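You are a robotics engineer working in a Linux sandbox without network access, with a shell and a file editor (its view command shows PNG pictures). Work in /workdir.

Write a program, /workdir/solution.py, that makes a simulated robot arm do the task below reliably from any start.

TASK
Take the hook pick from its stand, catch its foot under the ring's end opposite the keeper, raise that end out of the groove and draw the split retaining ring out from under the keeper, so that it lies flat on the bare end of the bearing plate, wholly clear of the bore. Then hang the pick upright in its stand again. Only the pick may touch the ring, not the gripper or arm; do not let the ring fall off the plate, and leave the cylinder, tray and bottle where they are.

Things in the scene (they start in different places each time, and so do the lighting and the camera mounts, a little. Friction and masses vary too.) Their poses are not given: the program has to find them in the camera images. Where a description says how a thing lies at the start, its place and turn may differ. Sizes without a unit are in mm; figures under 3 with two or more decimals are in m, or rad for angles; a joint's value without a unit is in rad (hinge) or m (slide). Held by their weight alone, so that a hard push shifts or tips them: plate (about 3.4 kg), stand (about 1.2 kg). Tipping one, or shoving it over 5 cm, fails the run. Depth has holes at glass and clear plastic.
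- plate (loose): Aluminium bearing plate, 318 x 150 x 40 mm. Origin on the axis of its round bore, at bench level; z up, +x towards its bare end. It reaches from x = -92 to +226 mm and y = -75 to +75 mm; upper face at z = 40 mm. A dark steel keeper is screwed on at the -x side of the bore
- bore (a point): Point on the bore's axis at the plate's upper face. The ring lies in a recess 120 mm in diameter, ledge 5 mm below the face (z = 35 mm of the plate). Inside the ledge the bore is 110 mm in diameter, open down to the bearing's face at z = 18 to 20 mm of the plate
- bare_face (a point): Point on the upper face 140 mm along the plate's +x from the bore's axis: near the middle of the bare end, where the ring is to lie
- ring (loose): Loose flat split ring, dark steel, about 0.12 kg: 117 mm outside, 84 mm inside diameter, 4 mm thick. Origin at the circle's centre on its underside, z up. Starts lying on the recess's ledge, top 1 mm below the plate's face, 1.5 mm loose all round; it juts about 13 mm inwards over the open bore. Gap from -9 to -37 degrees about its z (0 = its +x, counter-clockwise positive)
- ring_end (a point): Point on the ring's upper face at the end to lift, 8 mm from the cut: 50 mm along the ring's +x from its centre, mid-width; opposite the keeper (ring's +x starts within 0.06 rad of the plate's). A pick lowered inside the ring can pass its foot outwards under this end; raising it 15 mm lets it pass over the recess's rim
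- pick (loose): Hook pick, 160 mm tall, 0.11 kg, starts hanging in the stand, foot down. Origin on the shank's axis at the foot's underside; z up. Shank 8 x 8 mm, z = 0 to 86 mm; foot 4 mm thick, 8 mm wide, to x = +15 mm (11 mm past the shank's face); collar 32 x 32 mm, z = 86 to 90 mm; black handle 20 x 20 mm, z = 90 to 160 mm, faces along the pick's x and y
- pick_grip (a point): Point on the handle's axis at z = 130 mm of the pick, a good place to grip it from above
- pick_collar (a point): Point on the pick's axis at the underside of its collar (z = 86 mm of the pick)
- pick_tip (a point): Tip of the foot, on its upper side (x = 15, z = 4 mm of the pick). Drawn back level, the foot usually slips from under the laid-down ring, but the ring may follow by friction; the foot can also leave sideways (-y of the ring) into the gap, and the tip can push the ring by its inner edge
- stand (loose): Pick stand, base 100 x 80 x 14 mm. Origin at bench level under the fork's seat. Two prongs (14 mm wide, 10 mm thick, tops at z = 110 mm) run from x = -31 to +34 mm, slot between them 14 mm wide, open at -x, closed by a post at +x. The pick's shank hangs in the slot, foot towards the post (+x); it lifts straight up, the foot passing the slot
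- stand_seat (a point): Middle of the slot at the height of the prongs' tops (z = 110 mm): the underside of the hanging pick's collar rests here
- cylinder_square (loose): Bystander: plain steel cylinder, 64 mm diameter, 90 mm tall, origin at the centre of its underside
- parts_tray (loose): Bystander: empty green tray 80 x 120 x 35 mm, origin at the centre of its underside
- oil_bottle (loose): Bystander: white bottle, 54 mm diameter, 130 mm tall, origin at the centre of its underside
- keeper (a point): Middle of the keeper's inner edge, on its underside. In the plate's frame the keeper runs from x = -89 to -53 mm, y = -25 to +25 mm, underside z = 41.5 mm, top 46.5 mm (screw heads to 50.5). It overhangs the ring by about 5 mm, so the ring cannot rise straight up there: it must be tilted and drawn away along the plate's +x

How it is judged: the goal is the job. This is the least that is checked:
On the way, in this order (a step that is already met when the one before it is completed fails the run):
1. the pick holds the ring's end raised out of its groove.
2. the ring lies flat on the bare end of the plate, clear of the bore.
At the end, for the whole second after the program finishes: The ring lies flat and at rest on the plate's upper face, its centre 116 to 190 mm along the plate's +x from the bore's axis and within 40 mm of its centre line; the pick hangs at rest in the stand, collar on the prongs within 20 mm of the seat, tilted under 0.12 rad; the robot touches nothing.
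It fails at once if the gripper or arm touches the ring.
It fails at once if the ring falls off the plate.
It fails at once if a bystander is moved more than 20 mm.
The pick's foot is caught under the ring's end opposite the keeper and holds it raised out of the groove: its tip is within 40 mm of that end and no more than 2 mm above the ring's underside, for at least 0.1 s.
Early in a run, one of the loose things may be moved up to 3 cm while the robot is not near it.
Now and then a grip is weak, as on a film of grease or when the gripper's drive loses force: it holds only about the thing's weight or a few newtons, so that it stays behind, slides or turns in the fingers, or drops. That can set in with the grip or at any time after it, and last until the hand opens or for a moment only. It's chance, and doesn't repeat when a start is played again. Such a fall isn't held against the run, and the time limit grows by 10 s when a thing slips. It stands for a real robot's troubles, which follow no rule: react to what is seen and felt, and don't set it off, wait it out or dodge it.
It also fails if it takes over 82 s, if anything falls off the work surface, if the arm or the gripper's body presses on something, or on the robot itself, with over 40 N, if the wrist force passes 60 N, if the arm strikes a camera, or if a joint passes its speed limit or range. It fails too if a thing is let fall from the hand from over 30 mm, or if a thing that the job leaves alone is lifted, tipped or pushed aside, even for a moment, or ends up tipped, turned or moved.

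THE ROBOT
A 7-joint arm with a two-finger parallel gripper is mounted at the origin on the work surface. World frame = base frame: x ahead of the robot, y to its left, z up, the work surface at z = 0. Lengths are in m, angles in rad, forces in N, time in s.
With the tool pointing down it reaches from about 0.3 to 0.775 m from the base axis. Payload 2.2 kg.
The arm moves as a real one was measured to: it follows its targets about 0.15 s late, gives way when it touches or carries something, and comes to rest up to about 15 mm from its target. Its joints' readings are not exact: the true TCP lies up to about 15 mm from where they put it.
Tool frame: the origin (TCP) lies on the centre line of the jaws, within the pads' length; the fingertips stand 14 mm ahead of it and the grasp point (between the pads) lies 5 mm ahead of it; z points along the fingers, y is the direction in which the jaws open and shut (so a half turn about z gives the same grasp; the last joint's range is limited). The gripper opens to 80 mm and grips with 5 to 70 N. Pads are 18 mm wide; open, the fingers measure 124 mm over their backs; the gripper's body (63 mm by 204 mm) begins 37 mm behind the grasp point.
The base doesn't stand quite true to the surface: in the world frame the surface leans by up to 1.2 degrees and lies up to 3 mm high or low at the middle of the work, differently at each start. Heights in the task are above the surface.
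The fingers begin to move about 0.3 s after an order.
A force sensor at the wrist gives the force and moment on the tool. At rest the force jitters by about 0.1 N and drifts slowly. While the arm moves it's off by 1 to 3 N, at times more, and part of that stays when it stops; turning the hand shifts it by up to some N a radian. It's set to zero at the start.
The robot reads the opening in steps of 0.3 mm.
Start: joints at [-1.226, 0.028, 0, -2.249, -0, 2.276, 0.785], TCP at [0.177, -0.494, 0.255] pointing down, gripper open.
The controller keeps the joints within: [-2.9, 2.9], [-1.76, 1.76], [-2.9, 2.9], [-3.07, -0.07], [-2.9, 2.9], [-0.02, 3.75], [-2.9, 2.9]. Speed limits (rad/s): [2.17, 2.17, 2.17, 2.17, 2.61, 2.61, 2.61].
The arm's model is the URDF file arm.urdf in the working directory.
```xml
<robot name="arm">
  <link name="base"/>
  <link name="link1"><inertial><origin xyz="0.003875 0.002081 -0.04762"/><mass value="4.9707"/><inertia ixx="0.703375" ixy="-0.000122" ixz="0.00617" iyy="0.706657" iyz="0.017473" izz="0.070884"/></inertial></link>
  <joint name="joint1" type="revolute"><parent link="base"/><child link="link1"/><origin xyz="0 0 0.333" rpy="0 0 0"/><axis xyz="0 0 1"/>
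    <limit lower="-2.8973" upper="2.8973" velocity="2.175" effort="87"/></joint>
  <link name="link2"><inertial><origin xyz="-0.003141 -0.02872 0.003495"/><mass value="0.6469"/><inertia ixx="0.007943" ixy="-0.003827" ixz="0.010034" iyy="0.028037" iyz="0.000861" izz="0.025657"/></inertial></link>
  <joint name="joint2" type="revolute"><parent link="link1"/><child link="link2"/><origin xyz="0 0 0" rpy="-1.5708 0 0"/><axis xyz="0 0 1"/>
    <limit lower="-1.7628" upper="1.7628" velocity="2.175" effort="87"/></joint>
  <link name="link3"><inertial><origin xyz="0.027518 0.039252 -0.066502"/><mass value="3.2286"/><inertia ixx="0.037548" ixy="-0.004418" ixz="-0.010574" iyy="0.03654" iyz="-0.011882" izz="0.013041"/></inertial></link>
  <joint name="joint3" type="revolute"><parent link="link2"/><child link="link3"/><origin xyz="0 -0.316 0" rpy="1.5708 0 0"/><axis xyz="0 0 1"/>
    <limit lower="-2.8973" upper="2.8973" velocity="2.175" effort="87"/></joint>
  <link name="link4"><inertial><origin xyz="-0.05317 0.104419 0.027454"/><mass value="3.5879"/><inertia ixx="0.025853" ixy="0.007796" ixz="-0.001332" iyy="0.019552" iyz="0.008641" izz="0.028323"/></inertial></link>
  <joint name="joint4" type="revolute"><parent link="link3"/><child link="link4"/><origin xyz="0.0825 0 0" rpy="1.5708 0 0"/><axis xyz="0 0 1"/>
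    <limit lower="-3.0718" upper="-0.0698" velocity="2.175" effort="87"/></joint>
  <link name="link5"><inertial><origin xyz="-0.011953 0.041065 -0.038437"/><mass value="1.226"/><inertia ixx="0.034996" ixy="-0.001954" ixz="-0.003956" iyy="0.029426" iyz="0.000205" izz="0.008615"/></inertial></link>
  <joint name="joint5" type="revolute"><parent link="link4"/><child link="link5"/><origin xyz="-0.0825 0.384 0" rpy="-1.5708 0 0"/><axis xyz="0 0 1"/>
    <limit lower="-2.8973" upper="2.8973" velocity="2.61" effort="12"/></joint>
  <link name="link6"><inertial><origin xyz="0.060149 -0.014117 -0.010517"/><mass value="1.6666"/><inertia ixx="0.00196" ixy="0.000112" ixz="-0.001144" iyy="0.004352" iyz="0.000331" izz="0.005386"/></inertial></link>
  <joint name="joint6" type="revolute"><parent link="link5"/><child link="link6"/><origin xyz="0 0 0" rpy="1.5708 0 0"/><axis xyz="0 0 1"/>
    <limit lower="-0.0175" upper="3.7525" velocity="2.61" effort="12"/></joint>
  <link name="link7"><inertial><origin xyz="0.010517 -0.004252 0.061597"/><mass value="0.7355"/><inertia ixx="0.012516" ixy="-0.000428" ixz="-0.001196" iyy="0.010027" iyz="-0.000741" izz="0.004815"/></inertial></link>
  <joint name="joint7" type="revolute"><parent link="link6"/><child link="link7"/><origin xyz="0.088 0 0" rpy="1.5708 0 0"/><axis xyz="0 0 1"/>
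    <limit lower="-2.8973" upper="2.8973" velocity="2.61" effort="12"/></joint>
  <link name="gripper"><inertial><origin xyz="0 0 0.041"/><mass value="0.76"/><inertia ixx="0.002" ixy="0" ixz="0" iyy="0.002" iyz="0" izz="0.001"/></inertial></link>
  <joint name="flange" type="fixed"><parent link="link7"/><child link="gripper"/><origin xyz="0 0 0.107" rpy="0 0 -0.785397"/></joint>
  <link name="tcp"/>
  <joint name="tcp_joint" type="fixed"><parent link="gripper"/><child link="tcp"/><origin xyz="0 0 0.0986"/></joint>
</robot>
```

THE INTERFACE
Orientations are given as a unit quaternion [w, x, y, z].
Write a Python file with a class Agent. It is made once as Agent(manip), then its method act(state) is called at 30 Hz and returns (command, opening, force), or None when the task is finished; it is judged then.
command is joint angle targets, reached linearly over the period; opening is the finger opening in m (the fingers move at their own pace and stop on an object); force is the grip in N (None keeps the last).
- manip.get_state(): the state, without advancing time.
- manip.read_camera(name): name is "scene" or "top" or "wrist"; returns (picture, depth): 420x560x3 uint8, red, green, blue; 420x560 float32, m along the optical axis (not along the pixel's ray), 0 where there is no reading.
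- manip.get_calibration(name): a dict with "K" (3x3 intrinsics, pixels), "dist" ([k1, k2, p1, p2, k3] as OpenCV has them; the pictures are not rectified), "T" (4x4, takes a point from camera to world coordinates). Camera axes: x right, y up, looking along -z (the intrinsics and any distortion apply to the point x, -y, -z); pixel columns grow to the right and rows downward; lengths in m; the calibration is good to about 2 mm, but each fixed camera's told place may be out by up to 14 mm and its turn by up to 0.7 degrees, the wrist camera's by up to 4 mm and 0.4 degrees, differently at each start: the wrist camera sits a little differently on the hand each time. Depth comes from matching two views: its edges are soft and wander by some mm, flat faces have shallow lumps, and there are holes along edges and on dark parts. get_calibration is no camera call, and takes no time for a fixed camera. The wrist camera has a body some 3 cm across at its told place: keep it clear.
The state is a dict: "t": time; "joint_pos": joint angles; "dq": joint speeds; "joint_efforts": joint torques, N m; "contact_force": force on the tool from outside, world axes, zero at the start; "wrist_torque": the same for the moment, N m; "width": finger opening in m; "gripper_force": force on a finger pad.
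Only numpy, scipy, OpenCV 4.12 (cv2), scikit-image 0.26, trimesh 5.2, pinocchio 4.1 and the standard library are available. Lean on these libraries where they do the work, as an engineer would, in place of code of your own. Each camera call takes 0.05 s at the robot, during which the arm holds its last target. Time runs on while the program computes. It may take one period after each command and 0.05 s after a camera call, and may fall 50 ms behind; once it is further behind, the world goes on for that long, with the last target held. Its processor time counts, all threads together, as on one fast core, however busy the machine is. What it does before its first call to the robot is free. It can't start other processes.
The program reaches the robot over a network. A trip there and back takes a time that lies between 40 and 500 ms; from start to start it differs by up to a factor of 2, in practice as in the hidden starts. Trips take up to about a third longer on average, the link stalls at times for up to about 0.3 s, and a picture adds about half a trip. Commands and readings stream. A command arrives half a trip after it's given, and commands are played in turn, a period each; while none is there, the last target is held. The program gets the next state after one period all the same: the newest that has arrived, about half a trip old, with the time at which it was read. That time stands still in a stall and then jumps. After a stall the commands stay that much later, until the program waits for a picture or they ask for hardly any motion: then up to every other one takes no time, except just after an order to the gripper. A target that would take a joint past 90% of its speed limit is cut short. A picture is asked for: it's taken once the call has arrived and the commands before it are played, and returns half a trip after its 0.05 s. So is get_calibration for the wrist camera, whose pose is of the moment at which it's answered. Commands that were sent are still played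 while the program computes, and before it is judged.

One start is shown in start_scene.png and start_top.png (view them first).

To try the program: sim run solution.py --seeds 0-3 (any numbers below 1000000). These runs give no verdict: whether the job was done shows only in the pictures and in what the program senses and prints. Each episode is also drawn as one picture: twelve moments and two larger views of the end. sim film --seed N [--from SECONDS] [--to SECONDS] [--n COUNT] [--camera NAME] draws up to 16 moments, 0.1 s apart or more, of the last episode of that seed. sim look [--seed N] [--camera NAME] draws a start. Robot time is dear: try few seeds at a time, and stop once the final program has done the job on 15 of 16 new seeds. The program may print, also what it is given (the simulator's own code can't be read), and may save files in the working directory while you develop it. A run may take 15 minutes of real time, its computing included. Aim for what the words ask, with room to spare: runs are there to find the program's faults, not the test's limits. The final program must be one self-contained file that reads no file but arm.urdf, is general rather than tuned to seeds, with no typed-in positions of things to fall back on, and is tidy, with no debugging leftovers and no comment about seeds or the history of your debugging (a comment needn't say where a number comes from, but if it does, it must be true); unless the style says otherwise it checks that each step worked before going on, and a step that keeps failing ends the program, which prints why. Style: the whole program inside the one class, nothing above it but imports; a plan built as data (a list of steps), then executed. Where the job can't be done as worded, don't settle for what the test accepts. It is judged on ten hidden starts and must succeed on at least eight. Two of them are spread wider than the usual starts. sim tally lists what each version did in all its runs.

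View /workdir/start_scene.png

View /workdir/start_top.png

```bash
cd /workdir; ls -la; sim --help; sim run --help; sim look --help; sim film --help; nproc
```

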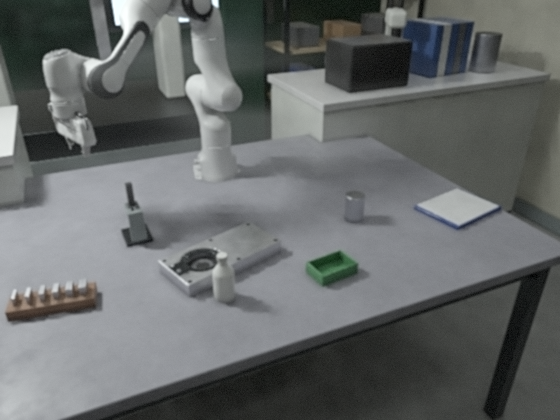

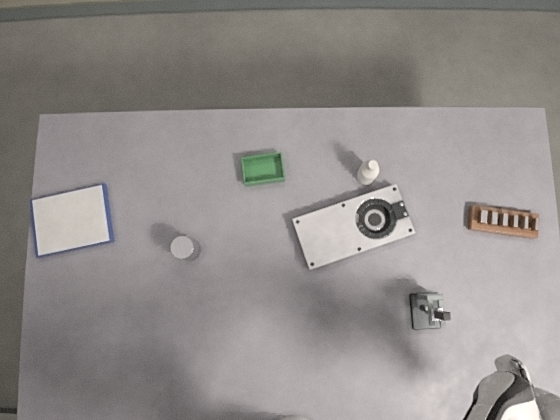

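```text
total 588
drwxr-xr-x  3 agent agent   4096 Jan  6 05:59 .
drwxr-xr-x 23 root  root    4096 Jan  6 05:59 ..
-rw-r--r--  1 agent agent   3571 Jan  1  1970 arm.urdf
drwxr-xr-x  2 agent agent   4096 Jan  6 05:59 pics
-rw-r--r--  1 agent agent 292880 Jan  1  1970 start_scene.png
-rw-r--r--  1 agent agent 289656 Jan  1  1970 start_top.png
usage: sim [-h] {run,look,film,tally} ...

positional arguments:
  {run,look,film,tally}

options:
  -h, --help            show this help message and exit
usage: sim run [-h] [--seeds SEEDS] [--film] program

positional arguments:
  program

options:
  -h, --help     show this help message and exit
  --seeds SEEDS
  --film
usage: sim look [-h] [--seed SEED] [--camera CAMERA]

options:
  -h, --help       show this help message and exit
  --seed SEED
  --camera CAMERA
usage: sim film [-h] [--seed SEED] [--from START] [--to STOP] [--n N]
                [--camera CAMERA]

options:
  -h, --help       show this help message and exit
  --seed SEED
  --from START
  --to STOP
  --n N
  --camera CAMERA
4
```

```bash
cd /workdir; ls pics; for s in 0 1 2 3 4 5; do sim look --seed $s --camera top; done; sim look --seed 0 --camera wrist; sim look --seed 0;  ls pics; sim tally; python3 -V; python3 -c "import matplotlib"
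```

```text
picture: /workdir/pics/look_1.png
picture: /workdir/pics/look_2.png
picture: /workdir/pics/look_3.png
picture: /workdir/pics/look_4.png
picture: /workdir/pics/look_5.png
picture: /workdir/pics/look_6.png
picture: /workdir/pics/look_7.png
picture: /workdir/pics/look_8.png
look_1.png
look_2.png
look_3.png
look_4.png
look_5.png
look_6.png
look_7.png
look_8.png
no runs yet
Python 3.13.15
Traceback (most recent call last):
  File "<string>", line 1, in <module>
    import matplotlib
ModuleNotFoundError: No module named 'matplotlib'
```

```bash
cd /workdir; python3 -c "
import cv2,numpy as np
im=[cv2.imread(f'pics/look_{i}.png') for i in range(1,9)]
print([i.shape for i in im])
im=[cv2.resize(i,(560,420)) for i in im]+[np.zeros((420,560,3),np.uint8)]
cv2.imwrite('m.png',np.vstack([np.hstack(im[i:i+3]) for i in (0,3,6)]))"
```

View /workdir/m.png

```text
[(420, 560, 3), (420, 560, 3), (420, 560, 3), (420, 560, 3), (420, 560, 3), (420, 560, 3), (420, 560, 3), (420, 560, 3)]
```

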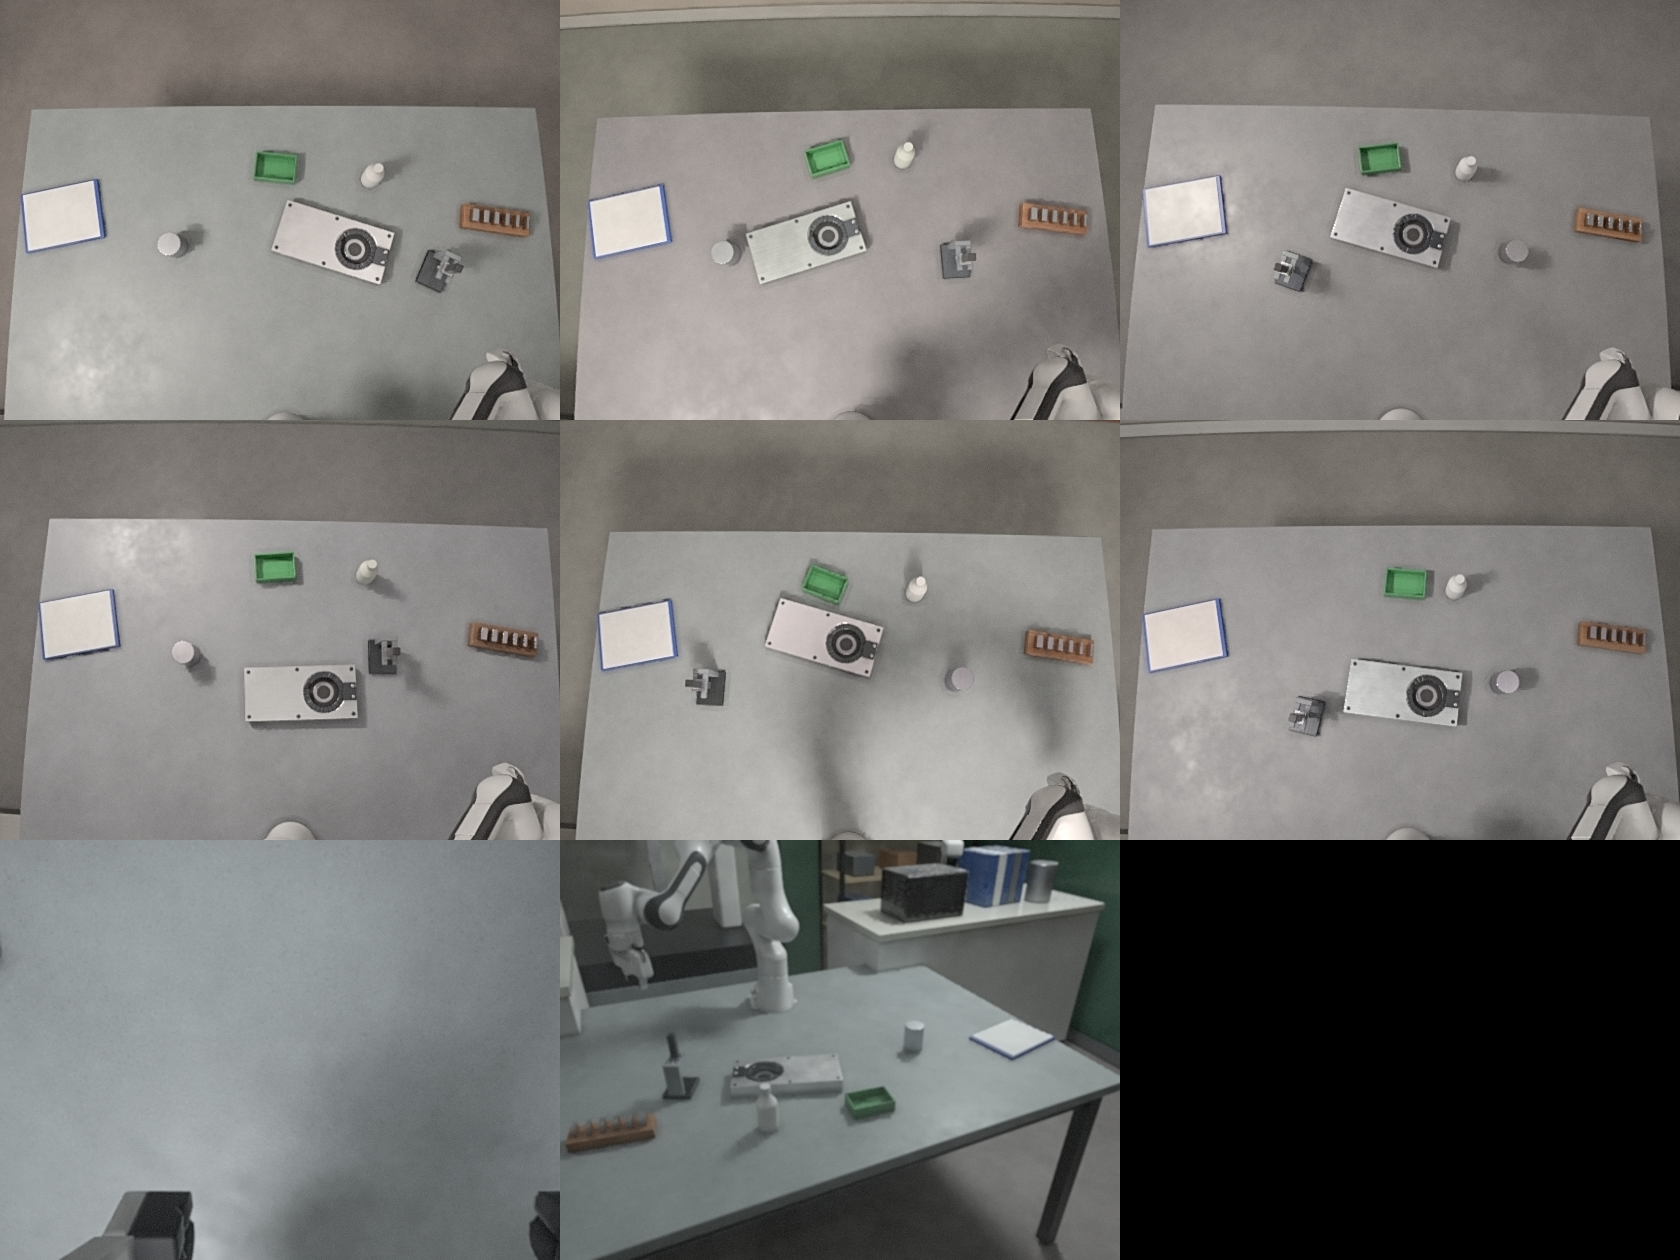

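```bash
cd /workdir; mkdir -p data; cat > probe0.py <<'E'
import numpy as np, pickle, time, os
class Agent:
    def __init__(s, m):
        s.m=m; s.n=0
    def act(s, st):
        d={'st':st}
        for c in ('top','scene','wrist'):
            t0=s.m.get_state()['t']
            d[c]=(*s.m.read_camera(c), s.m.get_calibration(c))
            print(c, t0, s.m.get_state()['t'], d[c][2])
        print(st)
        k=len([f for f in os.listdir('data') if f.startswith('p0_')])
        pickle.dump(d,open(f'data/p0_{k}_{os.getpid()}.pkl','wb'))
        return None
E
sim run probe0.py --seeds 0-2; ls data pics
```

```text
seed 0: ran (2.13 s)
  peaks (forces smoothed over 0.04 s; joint_speed as a share of its limit): {'wrist_N': 0.06, 'joint_speed': 0.0}
  printed:
    top 0.0 0.1667 {'K': array([[427.40772244,   0.        , 285.71047573],
           [  0.        , 427.40772244, 210.95389879],
           [  0.        ,   0.        ,   1.        ]]), 'dist': array([-0.07188632,  0.        ,  0.        ,  0.        ,  0.        ]), 'T': array([[-0.01299322,  0.98535571, -0.17001561,  0.42692209],
           [-0.99986627, -0.01449208, -0.00757795, -0.01397678],
           [-0.00993085,  0.16989441,  0.98541223,  1.24303369],
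           [ 0.        ,  0.        ,  0.        ,  1.        ]])}
    scene 0.1667 0.375 {'K': array([[478.76857032,   0.        , 281.17007154],
           [  0.        , 478.76857032, 211.82477016],
           [  0.        ,   0.        ,   1.        ]]), 'dist': array([0.01410904, 0.        , 0.        , 0.        , 0.        ]), 'T': array([[ 0.42763133, -0.44604474,  0.7862414 ,  1.7000213 ],
           [ 0.90379166,  0.19452762, -0.38120813, -0.51851032],
           [ 0.01709022,  0.87361496,  0.48631762,  0.80137164],
           [ 0.        ,  0.        ,  0.        ,  1.        ]])}
    wrist 0.375 0.7583 {'K': array([[453.65450784,   0.        , 275.0440485 ],
           [  0.        , 453.65450784, 216.62796451],
           [  0.        ,   0.        ,   1.        ]]), 'dist': array([0.01502191, 0.        , 0.        , 0.        , 0.        ]), 'T': array([[-9.40836242e-01,  3.21317458e-01,  1.07620895e-01,
             2.18671528e-01],
           [-3.38861517e-01, -8.91942286e-01, -2.99352351e-01,
            -5.50691579e-01],
           [-1.95509309e-04, -3.18110121e-01,  9.48053750e-01,
             3.31391586e-01],
           [ 0.00000000e+00,  0.00000000e+00,  0.00000000e+00,
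             1.00000000e+00]])}
    {'t': 0.0, 'joint_pos': array([-1.22610671e+00,  3.14947366e-02,  1.12883264e-04, -2.24822874e+00,
           -5.55320656e-06,  2.27638201e+00,  7.85412700e-01]), 'dq': array([-0.0030987 , -0.00112726, -0.00269247,  0.00067576,  0.00148119,
            0.00442398,  0.00031508]), 'joint_efforts': array([ -0.11870987, -29.88220018,  -0.05606307,  21.43230533,
             0.47586961,   2.4162926 ,  -0.08883817]), 'contact_force': array([0., 0., 0.]), 'wrist_torque': array([-0.00170309, -0.00110162, -0.00256172]), 'gripper_force': 0.0, 'width': 0.08063999999999999}
seed 1: ran (2.27 s)
  peaks (forces smoothed over 0.04 s; joint_speed as a share of its limit): {'wrist_N': 0.11, 'joint_speed': 0.0}
  printed:
    top 0.0 0.2083 {'K': array([[427.40772244,   0.        , 285.71047573],
           [  0.        , 427.40772244, 210.95389879],
           [  0.        ,   0.        ,   1.        ]]), 'dist': array([-0.07188632,  0.        ,  0.        ,  0.        ,  0.        ]), 'T': array([[-0.01973988,  0.98641044, -0.16310974,  0.41991159],
           [-0.99977188, -0.02080575, -0.00482889,  0.01483118],
           [-0.00815689,  0.16297721,  0.98659612,  1.25835489],
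           [ 0.        ,  0.        ,  0.        ,  1.        ]])}
    scene 0.2083 0.4417 {'K': array([[478.76857032,   0.        , 281.17007154],
           [  0.        , 478.76857032, 211.82477016],
           [  0.        ,   0.        ,   1.        ]]), 'dist': array([0.01410904, 0.        , 0.        , 0.        , 0.        ]), 'T': array([[ 0.44028148, -0.41588406,  0.79573404,  1.71839843],
           [ 0.89785203,  0.20024652, -0.39212635, -0.52781106],
           [ 0.00373613,  0.88709739,  0.46156718,  0.74103922],
           [ 0.        ,  0.        ,  0.        ,  1.        ]])}
    wrist 0.4417 0.8917 {'K': array([[453.65450784,   0.        , 275.0440485 ],
           [  0.        , 453.65450784, 216.62796451],
           [  0.        ,   0.        ,   1.        ]]), 'dist': array([0.01502191, 0.        , 0.        , 0.        , 0.        ]), 'T': array([[-9.40838710e-01,  3.21311098e-01,  1.07618305e-01,
             2.18666772e-01],
           [-3.38854664e-01, -8.91946126e-01, -2.99348669e-01,
            -5.50692548e-01],
           [-1.94319674e-04, -3.18105780e-01,  9.48055207e-01,
             3.31397834e-01],
           [ 0.00000000e+00,  0.00000000e+00,  0.00000000e+00,
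             1.00000000e+00]])}
    {'t': 0.0, 'joint_pos': array([-1.22609846e+00,  3.14938537e-02,  9.36201822e-05, -2.24823983e+00,
           -4.41890298e-06,  2.27640281e+00,  7.85396595e-01]), 'dq': array([-0.0026631 , -0.00096312,  0.00340766,  0.0019901 ,  0.00175367,
            0.00259841,  0.00167404]), 'joint_efforts': array([  0.46365192, -29.99190577,   0.51318793,  21.38822734,
             0.4840124 ,   2.41123933,  -0.08930408]), 'contact_force': array([0., 0., 0.]), 'wrist_torque': array([ 0.00252793, -0.00578379,  0.00171119]), 'gripper_force': 0.0, 'width': 0.08063999999999999}
seed 2: ran (2.25 s)
  peaks (forces smoothed over 0.04 s; joint_speed as a share of its limit): {'wrist_N': 0.05, 'joint_speed': 0.0}
  printed:
    top 0.0 0.25 {'K': array([[427.40772244,   0.        , 285.71047573],
           [  0.        , 427.40772244, 210.95389879],
           [  0.        ,   0.        ,   1.        ]]), 'dist': array([-0.07188632,  0.        ,  0.        ,  0.        ,  0.        ]), 'T': array([[ 0.01303766,  0.98328659, -0.18159711,  0.41307168],
           [-0.99984614,  0.01495139,  0.00917332,  0.00897676],
           [ 0.01173513,  0.18144957,  0.98333023,  1.26827293],
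           [ 0.        ,  0.        ,  0.        ,  1.        ]])}
    scene 0.25 0.4917 {'K': array([[478.76857032,   0.        , 281.17007154],
           [  0.        , 478.76857032, 211.82477016],
           [  0.        ,   0.        ,   1.        ]]), 'dist': array([0.01410904, 0.        , 0.        , 0.        , 0.        ]), 'T': array([[ 4.21594225e-01, -4.42343927e-01,  7.91574481e-01,
             1.71372461e+00],
           [ 9.06783628e-01,  2.06938121e-01, -3.67314670e-01,
            -5.07788403e-01],
           [-1.32752254e-03,  8.72644523e-01,  4.88354148e-01,
             7.78931476e-01],
           [ 0.00000000e+00,  0.00000000e+00,  0.00000000e+00,
             1.00000000e+00]])}
    wrist 0.4917 0.8917 {'K': array([[453.65450784,   0.        , 275.0440485 ],
           [  0.        , 453.65450784, 216.62796451],
           [  0.        ,   0.        ,   1.        ]]), 'dist': array([0.01502191, 0.        , 0.        , 0.        , 0.        ]), 'T': array([[-9.40836344e-01,  3.21317144e-01,  1.07620945e-01,
             2.18668108e-01],
           [-3.38861234e-01, -8.91941989e-01, -2.99353558e-01,
            -5.50689591e-01],
           [-1.95790517e-04, -3.18111273e-01,  9.48053363e-01,
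             3.31398546e-01],
           [ 0.00000000e+00,  0.00000000e+00,  0.00000000e+00,
             1.00000000e+00]])}
    {'t': 0.0, 'joint_pos': array([-1.22608802e+00,  3.15044681e-02,  1.06808961e-04, -2.24822887e+00,
           -1.17461629e-05,  2.27641034e+00,  7.85402173e-01]), 'dq': array([ 0.00183468,  0.00127185,  0.00172504, -0.00162298,  0.00150988,
            0.00011833,  0.00031717]), 'joint_efforts': array([ -0.25510057, -29.8518427 ,  -0.20601346,  21.44476246,
             0.48271153,   2.41993805,  -0.10859346]), 'contact_force': array([0., 0., 0.]), 'wrist_torque': array([ 0.00063665,  0.00332145, -0.00180899]), 'gripper_force': 0.0, 'width': 0.08063999999999999}
3 run
data:
p0_0_1382.pkl
p0_1_1383.pkl
p0_2_1386.pkl

pics:
look_1.png
look_2.png
look_3.png
look_4.png
look_5.png
look_6.png
look_7.png
look_8.png
```

```bash
cd /workdir; cat > a0.py <<'E'
import pickle,glob,numpy as np,cv2,pinocchio as pin
np.set_printoptions(precision=4,suppress=True)
m=pin.buildModelFromUrdf('arm.urdf');dd=m.createData();f=m.getFrameId('tcp')
def cloud(im,dep,c):
    u,v=np.meshgrid(np.arange(560.),np.arange(420.))
    n=cv2.undistortPoints(np.stack([u,v],-1).reshape(-1,1,2),c['K'],c['dist']).reshape(420,560,2)
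    p=np.stack([n[...,0]*dep,-n[...,1]*dep,-dep],-1)
    return p@c['T'][:3,:3].T+c['T'][:3,3]
rows=[]
for fn in sorted(glob.glob('data/p0_*')):
    d=pickle.load(open(fn,'rb'))
    pin.framesForwardKinematics(m,dd,d['st']['joint_pos']);T=dd.oMf[f].homogeneous
    print(np.linalg.inv(T)@d['wrist'][2]['T']); 
    r=[]
    for c in('top','scene','wrist'):
        P=cloud(*d[c]); z=P[...,2]
        v=cv2.applyColorMap(np.clip((z+.02)/.18*255,0,255).astype(np.uint8),cv2.COLORMAP_TURBO); v[d[c][1]==0]=0
        r.append(v)
    rows.append(np.hstack(r))
print(T)
cv2.imwrite('m.png',np.vstack(rows))
E
python3 a0.py
```

View /workdir/m.png

```text
[[ 0.0009  0.9491  0.3149  0.067 ]
 [ 1.     -0.0009 -0.0001 -0.0197]
 [ 0.0002  0.3149 -0.9491 -0.0786]
 [ 0.      0.      0.      1.    ]]
[[ 0.0009  0.9491  0.315   0.067 ]
 [ 1.     -0.0009 -0.0001 -0.0196]
 [ 0.0002  0.315  -0.9491 -0.0786]
 [ 0.      0.      0.      1.    ]]
[[ 0.0009  0.9491  0.3149  0.067 ]
 [ 1.     -0.0009 -0.0001 -0.0197]
 [ 0.0002  0.3149 -0.9491 -0.0786]
 [ 0.      0.      0.      1.    ]]
[[ 0.338  -0.9411 -0.0011  0.1774]
 [-0.9411 -0.338   0.0031 -0.494 ]
 [-0.0033 -0.     -1.      0.253 ]
 [ 0.      0.      0.      1.    ]]
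```

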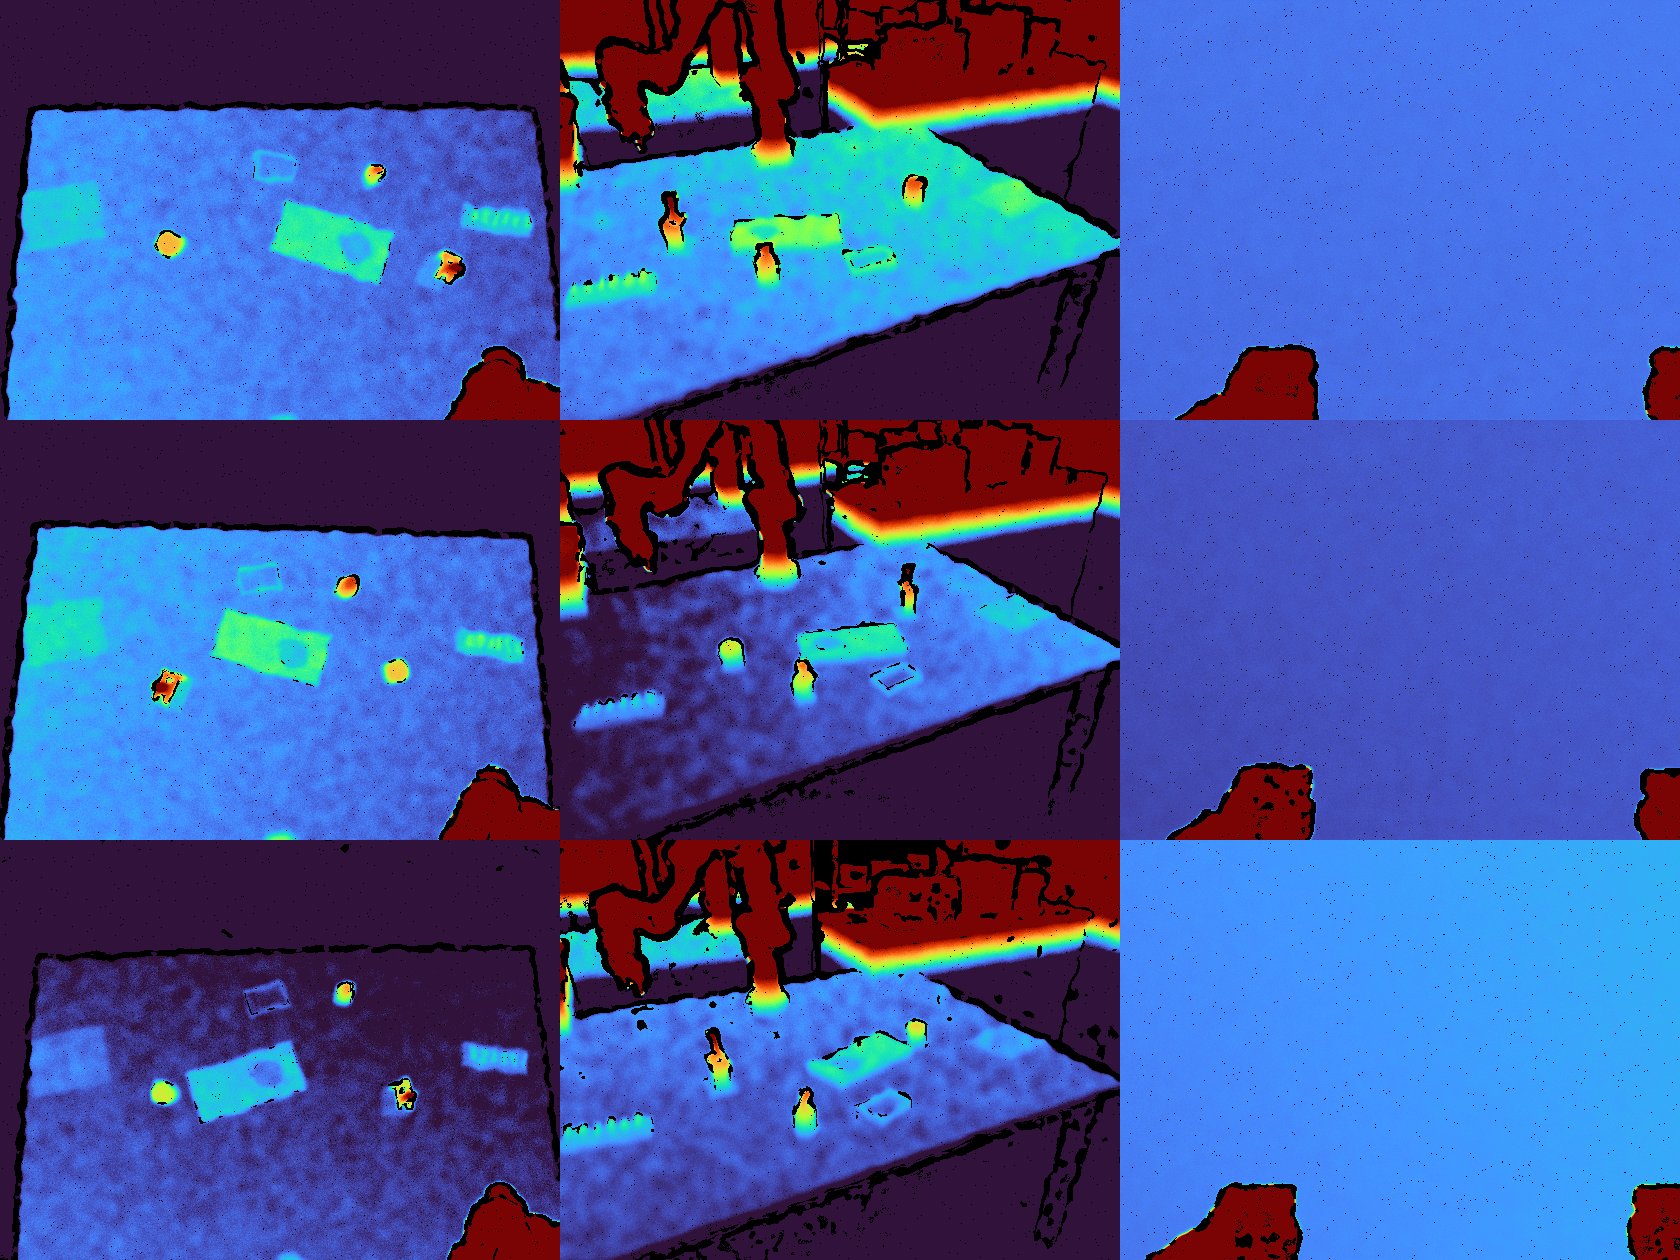

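```bash
cd /workdir; cat > probe1.py <<'E'
import numpy as np, pickle, time, os, cv2, pinocchio as pin
from scipy import ndimage
class Agent:
    def __init__(s, m):
        s.m=m; s.model=pin.buildModelFromUrdf('arm.urdf'); s.dd=s.model.createData(); s.f=s.model.getFrameId('tcp')
        s.g=s.run(); s.log=[]; s.shots=[]; s.open=0.08
    def fk(s,q):
        pin.framesForwardKinematics(s.model,s.dd,q); return s.dd.oMf[s.f].homogeneous.copy()
    def ik(s,T,q):
        q=q.copy()
        for i in range(30):
            C=s.fk(q); e=np.r_[T[:3,3]-C[:3,3],pin.log3(T[:3,:3]@C[:3,:3].T)]
            J=pin.computeFrameJacobian(s.model,s.dd,q,s.f,pin.LOCAL_WORLD_ALIGNED)[:,[0,1,3,4,5,6]]
            q[[0,1,3,4,5,6]]+=np.clip(np.linalg.solve(J.T@J+1e-5*np.eye(6),J.T@e),-.3,.3)
        return q
    def pose(s,p,yaw):
        T=np.eye(4);c,n=np.cos(yaw),np.sin(yaw);T[:3,:3]=[[c,n,0],[n,-c,0],[0,0,-1]];T[:3,3]=p;return T
    def go(s,p,yaw,dur,wait=1.0):
        q1=s.ik(s.pose(p,yaw),s.q); q0=s.q.copy(); n=int(dur*30)
        for i in range(n):
            u=(i+1)/n; s.q=q0+(q1-q0)*(u*u*(3-2*u)); yield
        for i in range(int(wait*30)): yield
    def shot(s,c):
        im,d=s.m.read_camera(c); cal=s.m.get_calibration(c); s.shots.append((c,im,d,cal,s.m.get_state())); return im,d,cal
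    def run(s):
        im,dep,c=s.shot('top')
        u,v=np.meshgrid(np.arange(560.),np.arange(420.))
        n=cv2.undistortPoints(np.stack([u,v],-1).reshape(-1,1,2),c['K'],c['dist']).reshape(420,560,2)
        P=np.stack([n[...,0]*dep,-n[...,1]*dep,-dep],-1)@c['T'][:3,:3].T+c['T'][:3,3]
        ok=(dep>0)&(P[...,0]>.25)&(P[...,0]<.85)&(abs(P[...,1])<.48)
        m=ok&(abs(P[...,2])<.04)
        for th in(.015,.008,.005):
            A=np.c_[P[m][:,:2],np.ones(m.sum())];co=np.linalg.lstsq(A,P[m][:,2],rcond=None)[0]
            h=P[...,2]-P[...,:2]@co[:2]-co[2]; m=ok&(abs(h)<th)
        st=np.median(P[ok&(h>.145)&(h<.2)&(im.mean(2)<90)],0)
        l,k=ndimage.label(ndimage.binary_opening(ok&(h>.03)&(h<.05)));b=np.argmax(np.bincount(l.ravel())[1:])+1
        (cx,cy),(w,hh),a=cv2.minAreaRect(P[l==b][:,:2].astype(np.float32));a=np.radians(a)+(np.pi/2 if w<hh else 0);a%=np.pi
        ax=np.array([np.cos(a),np.sin(a)]);bore=np.array([cx,cy])-.067*ax
        print(st,bore,a,w,hh)
        yield from s.go([st[0],st[1],.30],0,2.5); s.shot('wrist')
        yield from s.go([st[0],st[1],.22],0,1.); s.shot('wrist')
        yield from s.go([st[0]-.01,st[1],.22],0,.5); s.shot('wrist')
        yield from s.go([st[0]-.01,st[1]+.01,.22],0,.5); s.shot('wrist')
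        yield from s.go([st[0],st[1],.28],0,.8,0)
        yield from s.go([*(bore+.02*ax),.26],a,2.); s.shot('wrist')
        yield from s.go([*(bore+.02*ax),.18],a,1.); s.shot('wrist')
        yield from s.go([*(bore+.15*ax),.18],a,2.5); s.shot('wrist')
        pickle.dump((s.log,s.shots),open(f'data/p1_{os.getpid()}.pkl','wb'))
    def act(s, st):
        if not s.log: s.q=st['joint_pos'].copy()
        try: next(s.g)
        except StopIteration: return None
        s.log.append((st,s.q.copy()))
        return s.q,s.open,20
E
sim run probe1.py --seeds 0,2; ls data pics
```

```text
seed 0: ran (21.87 s, 0.06 s of it while the program computed)
  peaks (forces smoothed over 0.04 s; joint_speed as a share of its limit): {'wrist_N': 0.85, 'joint_speed': 0.23}
  printed:
    [ 0.46226457 -0.4283415   0.16938345] [ 0.52565756 -0.19778419] 1.2321675378661057 0.3196018636226654 0.15693499147891998
seed 2: ran (22.27 s, 0.06 s of it while the program computed)
  peaks (forces smoothed over 0.04 s; joint_speed as a share of its limit): {'wrist_N': 1.55, 'joint_speed': 0.56}
  printed:
    [0.46361346 0.31201187 0.1826481 ] [ 0.57605646 -0.02544059] 1.3382529619927581 0.31998783349990845 0.15161769092082977
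seed 0 drawn, picture: /workdir/pics/film_5_0.png
seed 2 drawn, picture: /workdir/pics/film_5_2.png
2 run
data:
p0_0_1382.pkl
p0_1_1383.pkl
p0_2_1386.pkl
p1_1854.pkl
p1_1855.pkl

pics:
film_5_0.png
film_5_2.png
look_1.png
look_2.png
look_3.png
look_4.png
look_5.png
look_6.png
look_7.png
look_8.png
```

```bash
cd /workdir; cat > util.py <<'E'
import pickle,glob,numpy as np,cv2,pinocchio as pin
np.set_printoptions(precision=4,suppress=True,linewidth=180)
m=pin.buildModelFromUrdf('arm.urdf');dd=m.createData();f=m.getFrameId('tcp')
def fk(q):
    pin.framesForwardKinematics(m,dd,q);return dd.oMf[f].homogeneous.copy()
def cloud(im,dep,c):
    u,v=np.meshgrid(np.arange(560.),np.arange(420.))
    n=cv2.undistortPoints(np.stack([u,v],-1).reshape(-1,1,2),c['K'],c['dist']).reshape(420,560,2)
    p=np.stack([n[...,0]*dep,-n[...,1]*dep,-dep],-1)
    return p@c['T'][:3,:3].T+c['T'][:3,3]
def zmap(im,dep,c,lo=-.02,hi=.2):
    z=cloud(im,dep,c)[...,2]
    v=cv2.applyColorMap(np.clip((z-lo)/(hi-lo)*255,0,255).astype(np.uint8),cv2.COLORMAP_TURBO); v[dep==0]=0
    return v
def plot(t,series,fn,W=1600,H=200):
    rows=[]
    for name,Y in series:
        Y=np.asarray(Y).reshape(len(t),-1);im=np.full((H,W,3),255,np.uint8);lo,hi=Y.min(),Y.max()+1e-9
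        X=((t-t[0])/(t[-1]-t[0])*(W-1))
        for s in range(int(t[0])+1,int(t[-1])+1):
            x=int((s-t[0])/(t[-1]-t[0])*(W-1));cv2.line(im,(x,0),(x,H),(230,230,230));cv2.putText(im,str(s),(x,H-3),0,.35,(90,90,90))
        y0=int((hi-0)/(hi-lo)*(H-1));cv2.line(im,(0,y0),(W,y0),(180,180,180))
        for k,c in zip(range(Y.shape[1]),[(0,0,255),(0,160,0),(255,0,0),(0,160,200),(200,0,200),(160,160,0),(0,0,0)]):
            cv2.polylines(im,[np.c_[X,(hi-Y[:,k])/(hi-lo)*(H-1)].astype(np.int32)],False,c)
        cv2.putText(im,f'{name} [{lo:.3f},{hi:.3f}]',(5,14),0,.5,(0,0,0));im[-1]=0;rows.append(im)
    cv2.imwrite(fn,np.vstack(rows))
E
cat > a1.py <<'E'
from util import *
for k,fn in enumerate(sorted(glob.glob('data/p1_*'))):
    log,shots=pickle.load(open(fn,'rb'))
    S=[shots[i] for i in (1,2,5,6)]
    a=[s[1][...,::-1] for s in S];b=[zmap(*s[1:4]) for s in S]
    cv2.imwrite(f'm{k}.png',np.vstack([np.hstack(a[:2]+b[1:2]),np.hstack(a[2:]+b[3:])]))
    t=np.array([l[0]['t'] for l in log]);q=np.array([l[0]['joint_pos'] for l in log]);c=np.array([l[1] for l in log])
    p=np.array([fk(x)[:3,3] for x in q]);pc=np.array([fk(x)[:3,3] for x in c])
    plot(t,[('qerr',np.clip(q-c,-.02,.02)),('perr',np.clip(p-pc,-.015,.015)),('p',p),('F',[l[0]['contact_force'] for l in log]),('M',[l[0]['wrist_torque'] for l in log])],f'g{k}.png')
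    for s in shots[1:]: print(np.linalg.inv(fk(s[4]['joint_pos']))[:3]@s[3]['T'][:,3])
E
python3 a1.py
```

View /workdir/m0.png

View /workdir/m1.png

View /workdir/g0.png

```text
[ 0.067  -0.0197 -0.0786]
[ 0.067  -0.0197 -0.0786]
[ 0.067  -0.0197 -0.0786]
[ 0.067  -0.0197 -0.0786]
[ 0.067  -0.0197 -0.0786]
[ 0.067  -0.0197 -0.0786]
[ 0.067  -0.0197 -0.0786]
[ 0.067  -0.0197 -0.0786]
[ 0.067  -0.0197 -0.0786]
[ 0.067  -0.0197 -0.0786]
[ 0.067  -0.0197 -0.0786]
[ 0.067  -0.0197 -0.0786]
[ 0.067  -0.0197 -0.0786]
[ 0.067  -0.0197 -0.0786]
```

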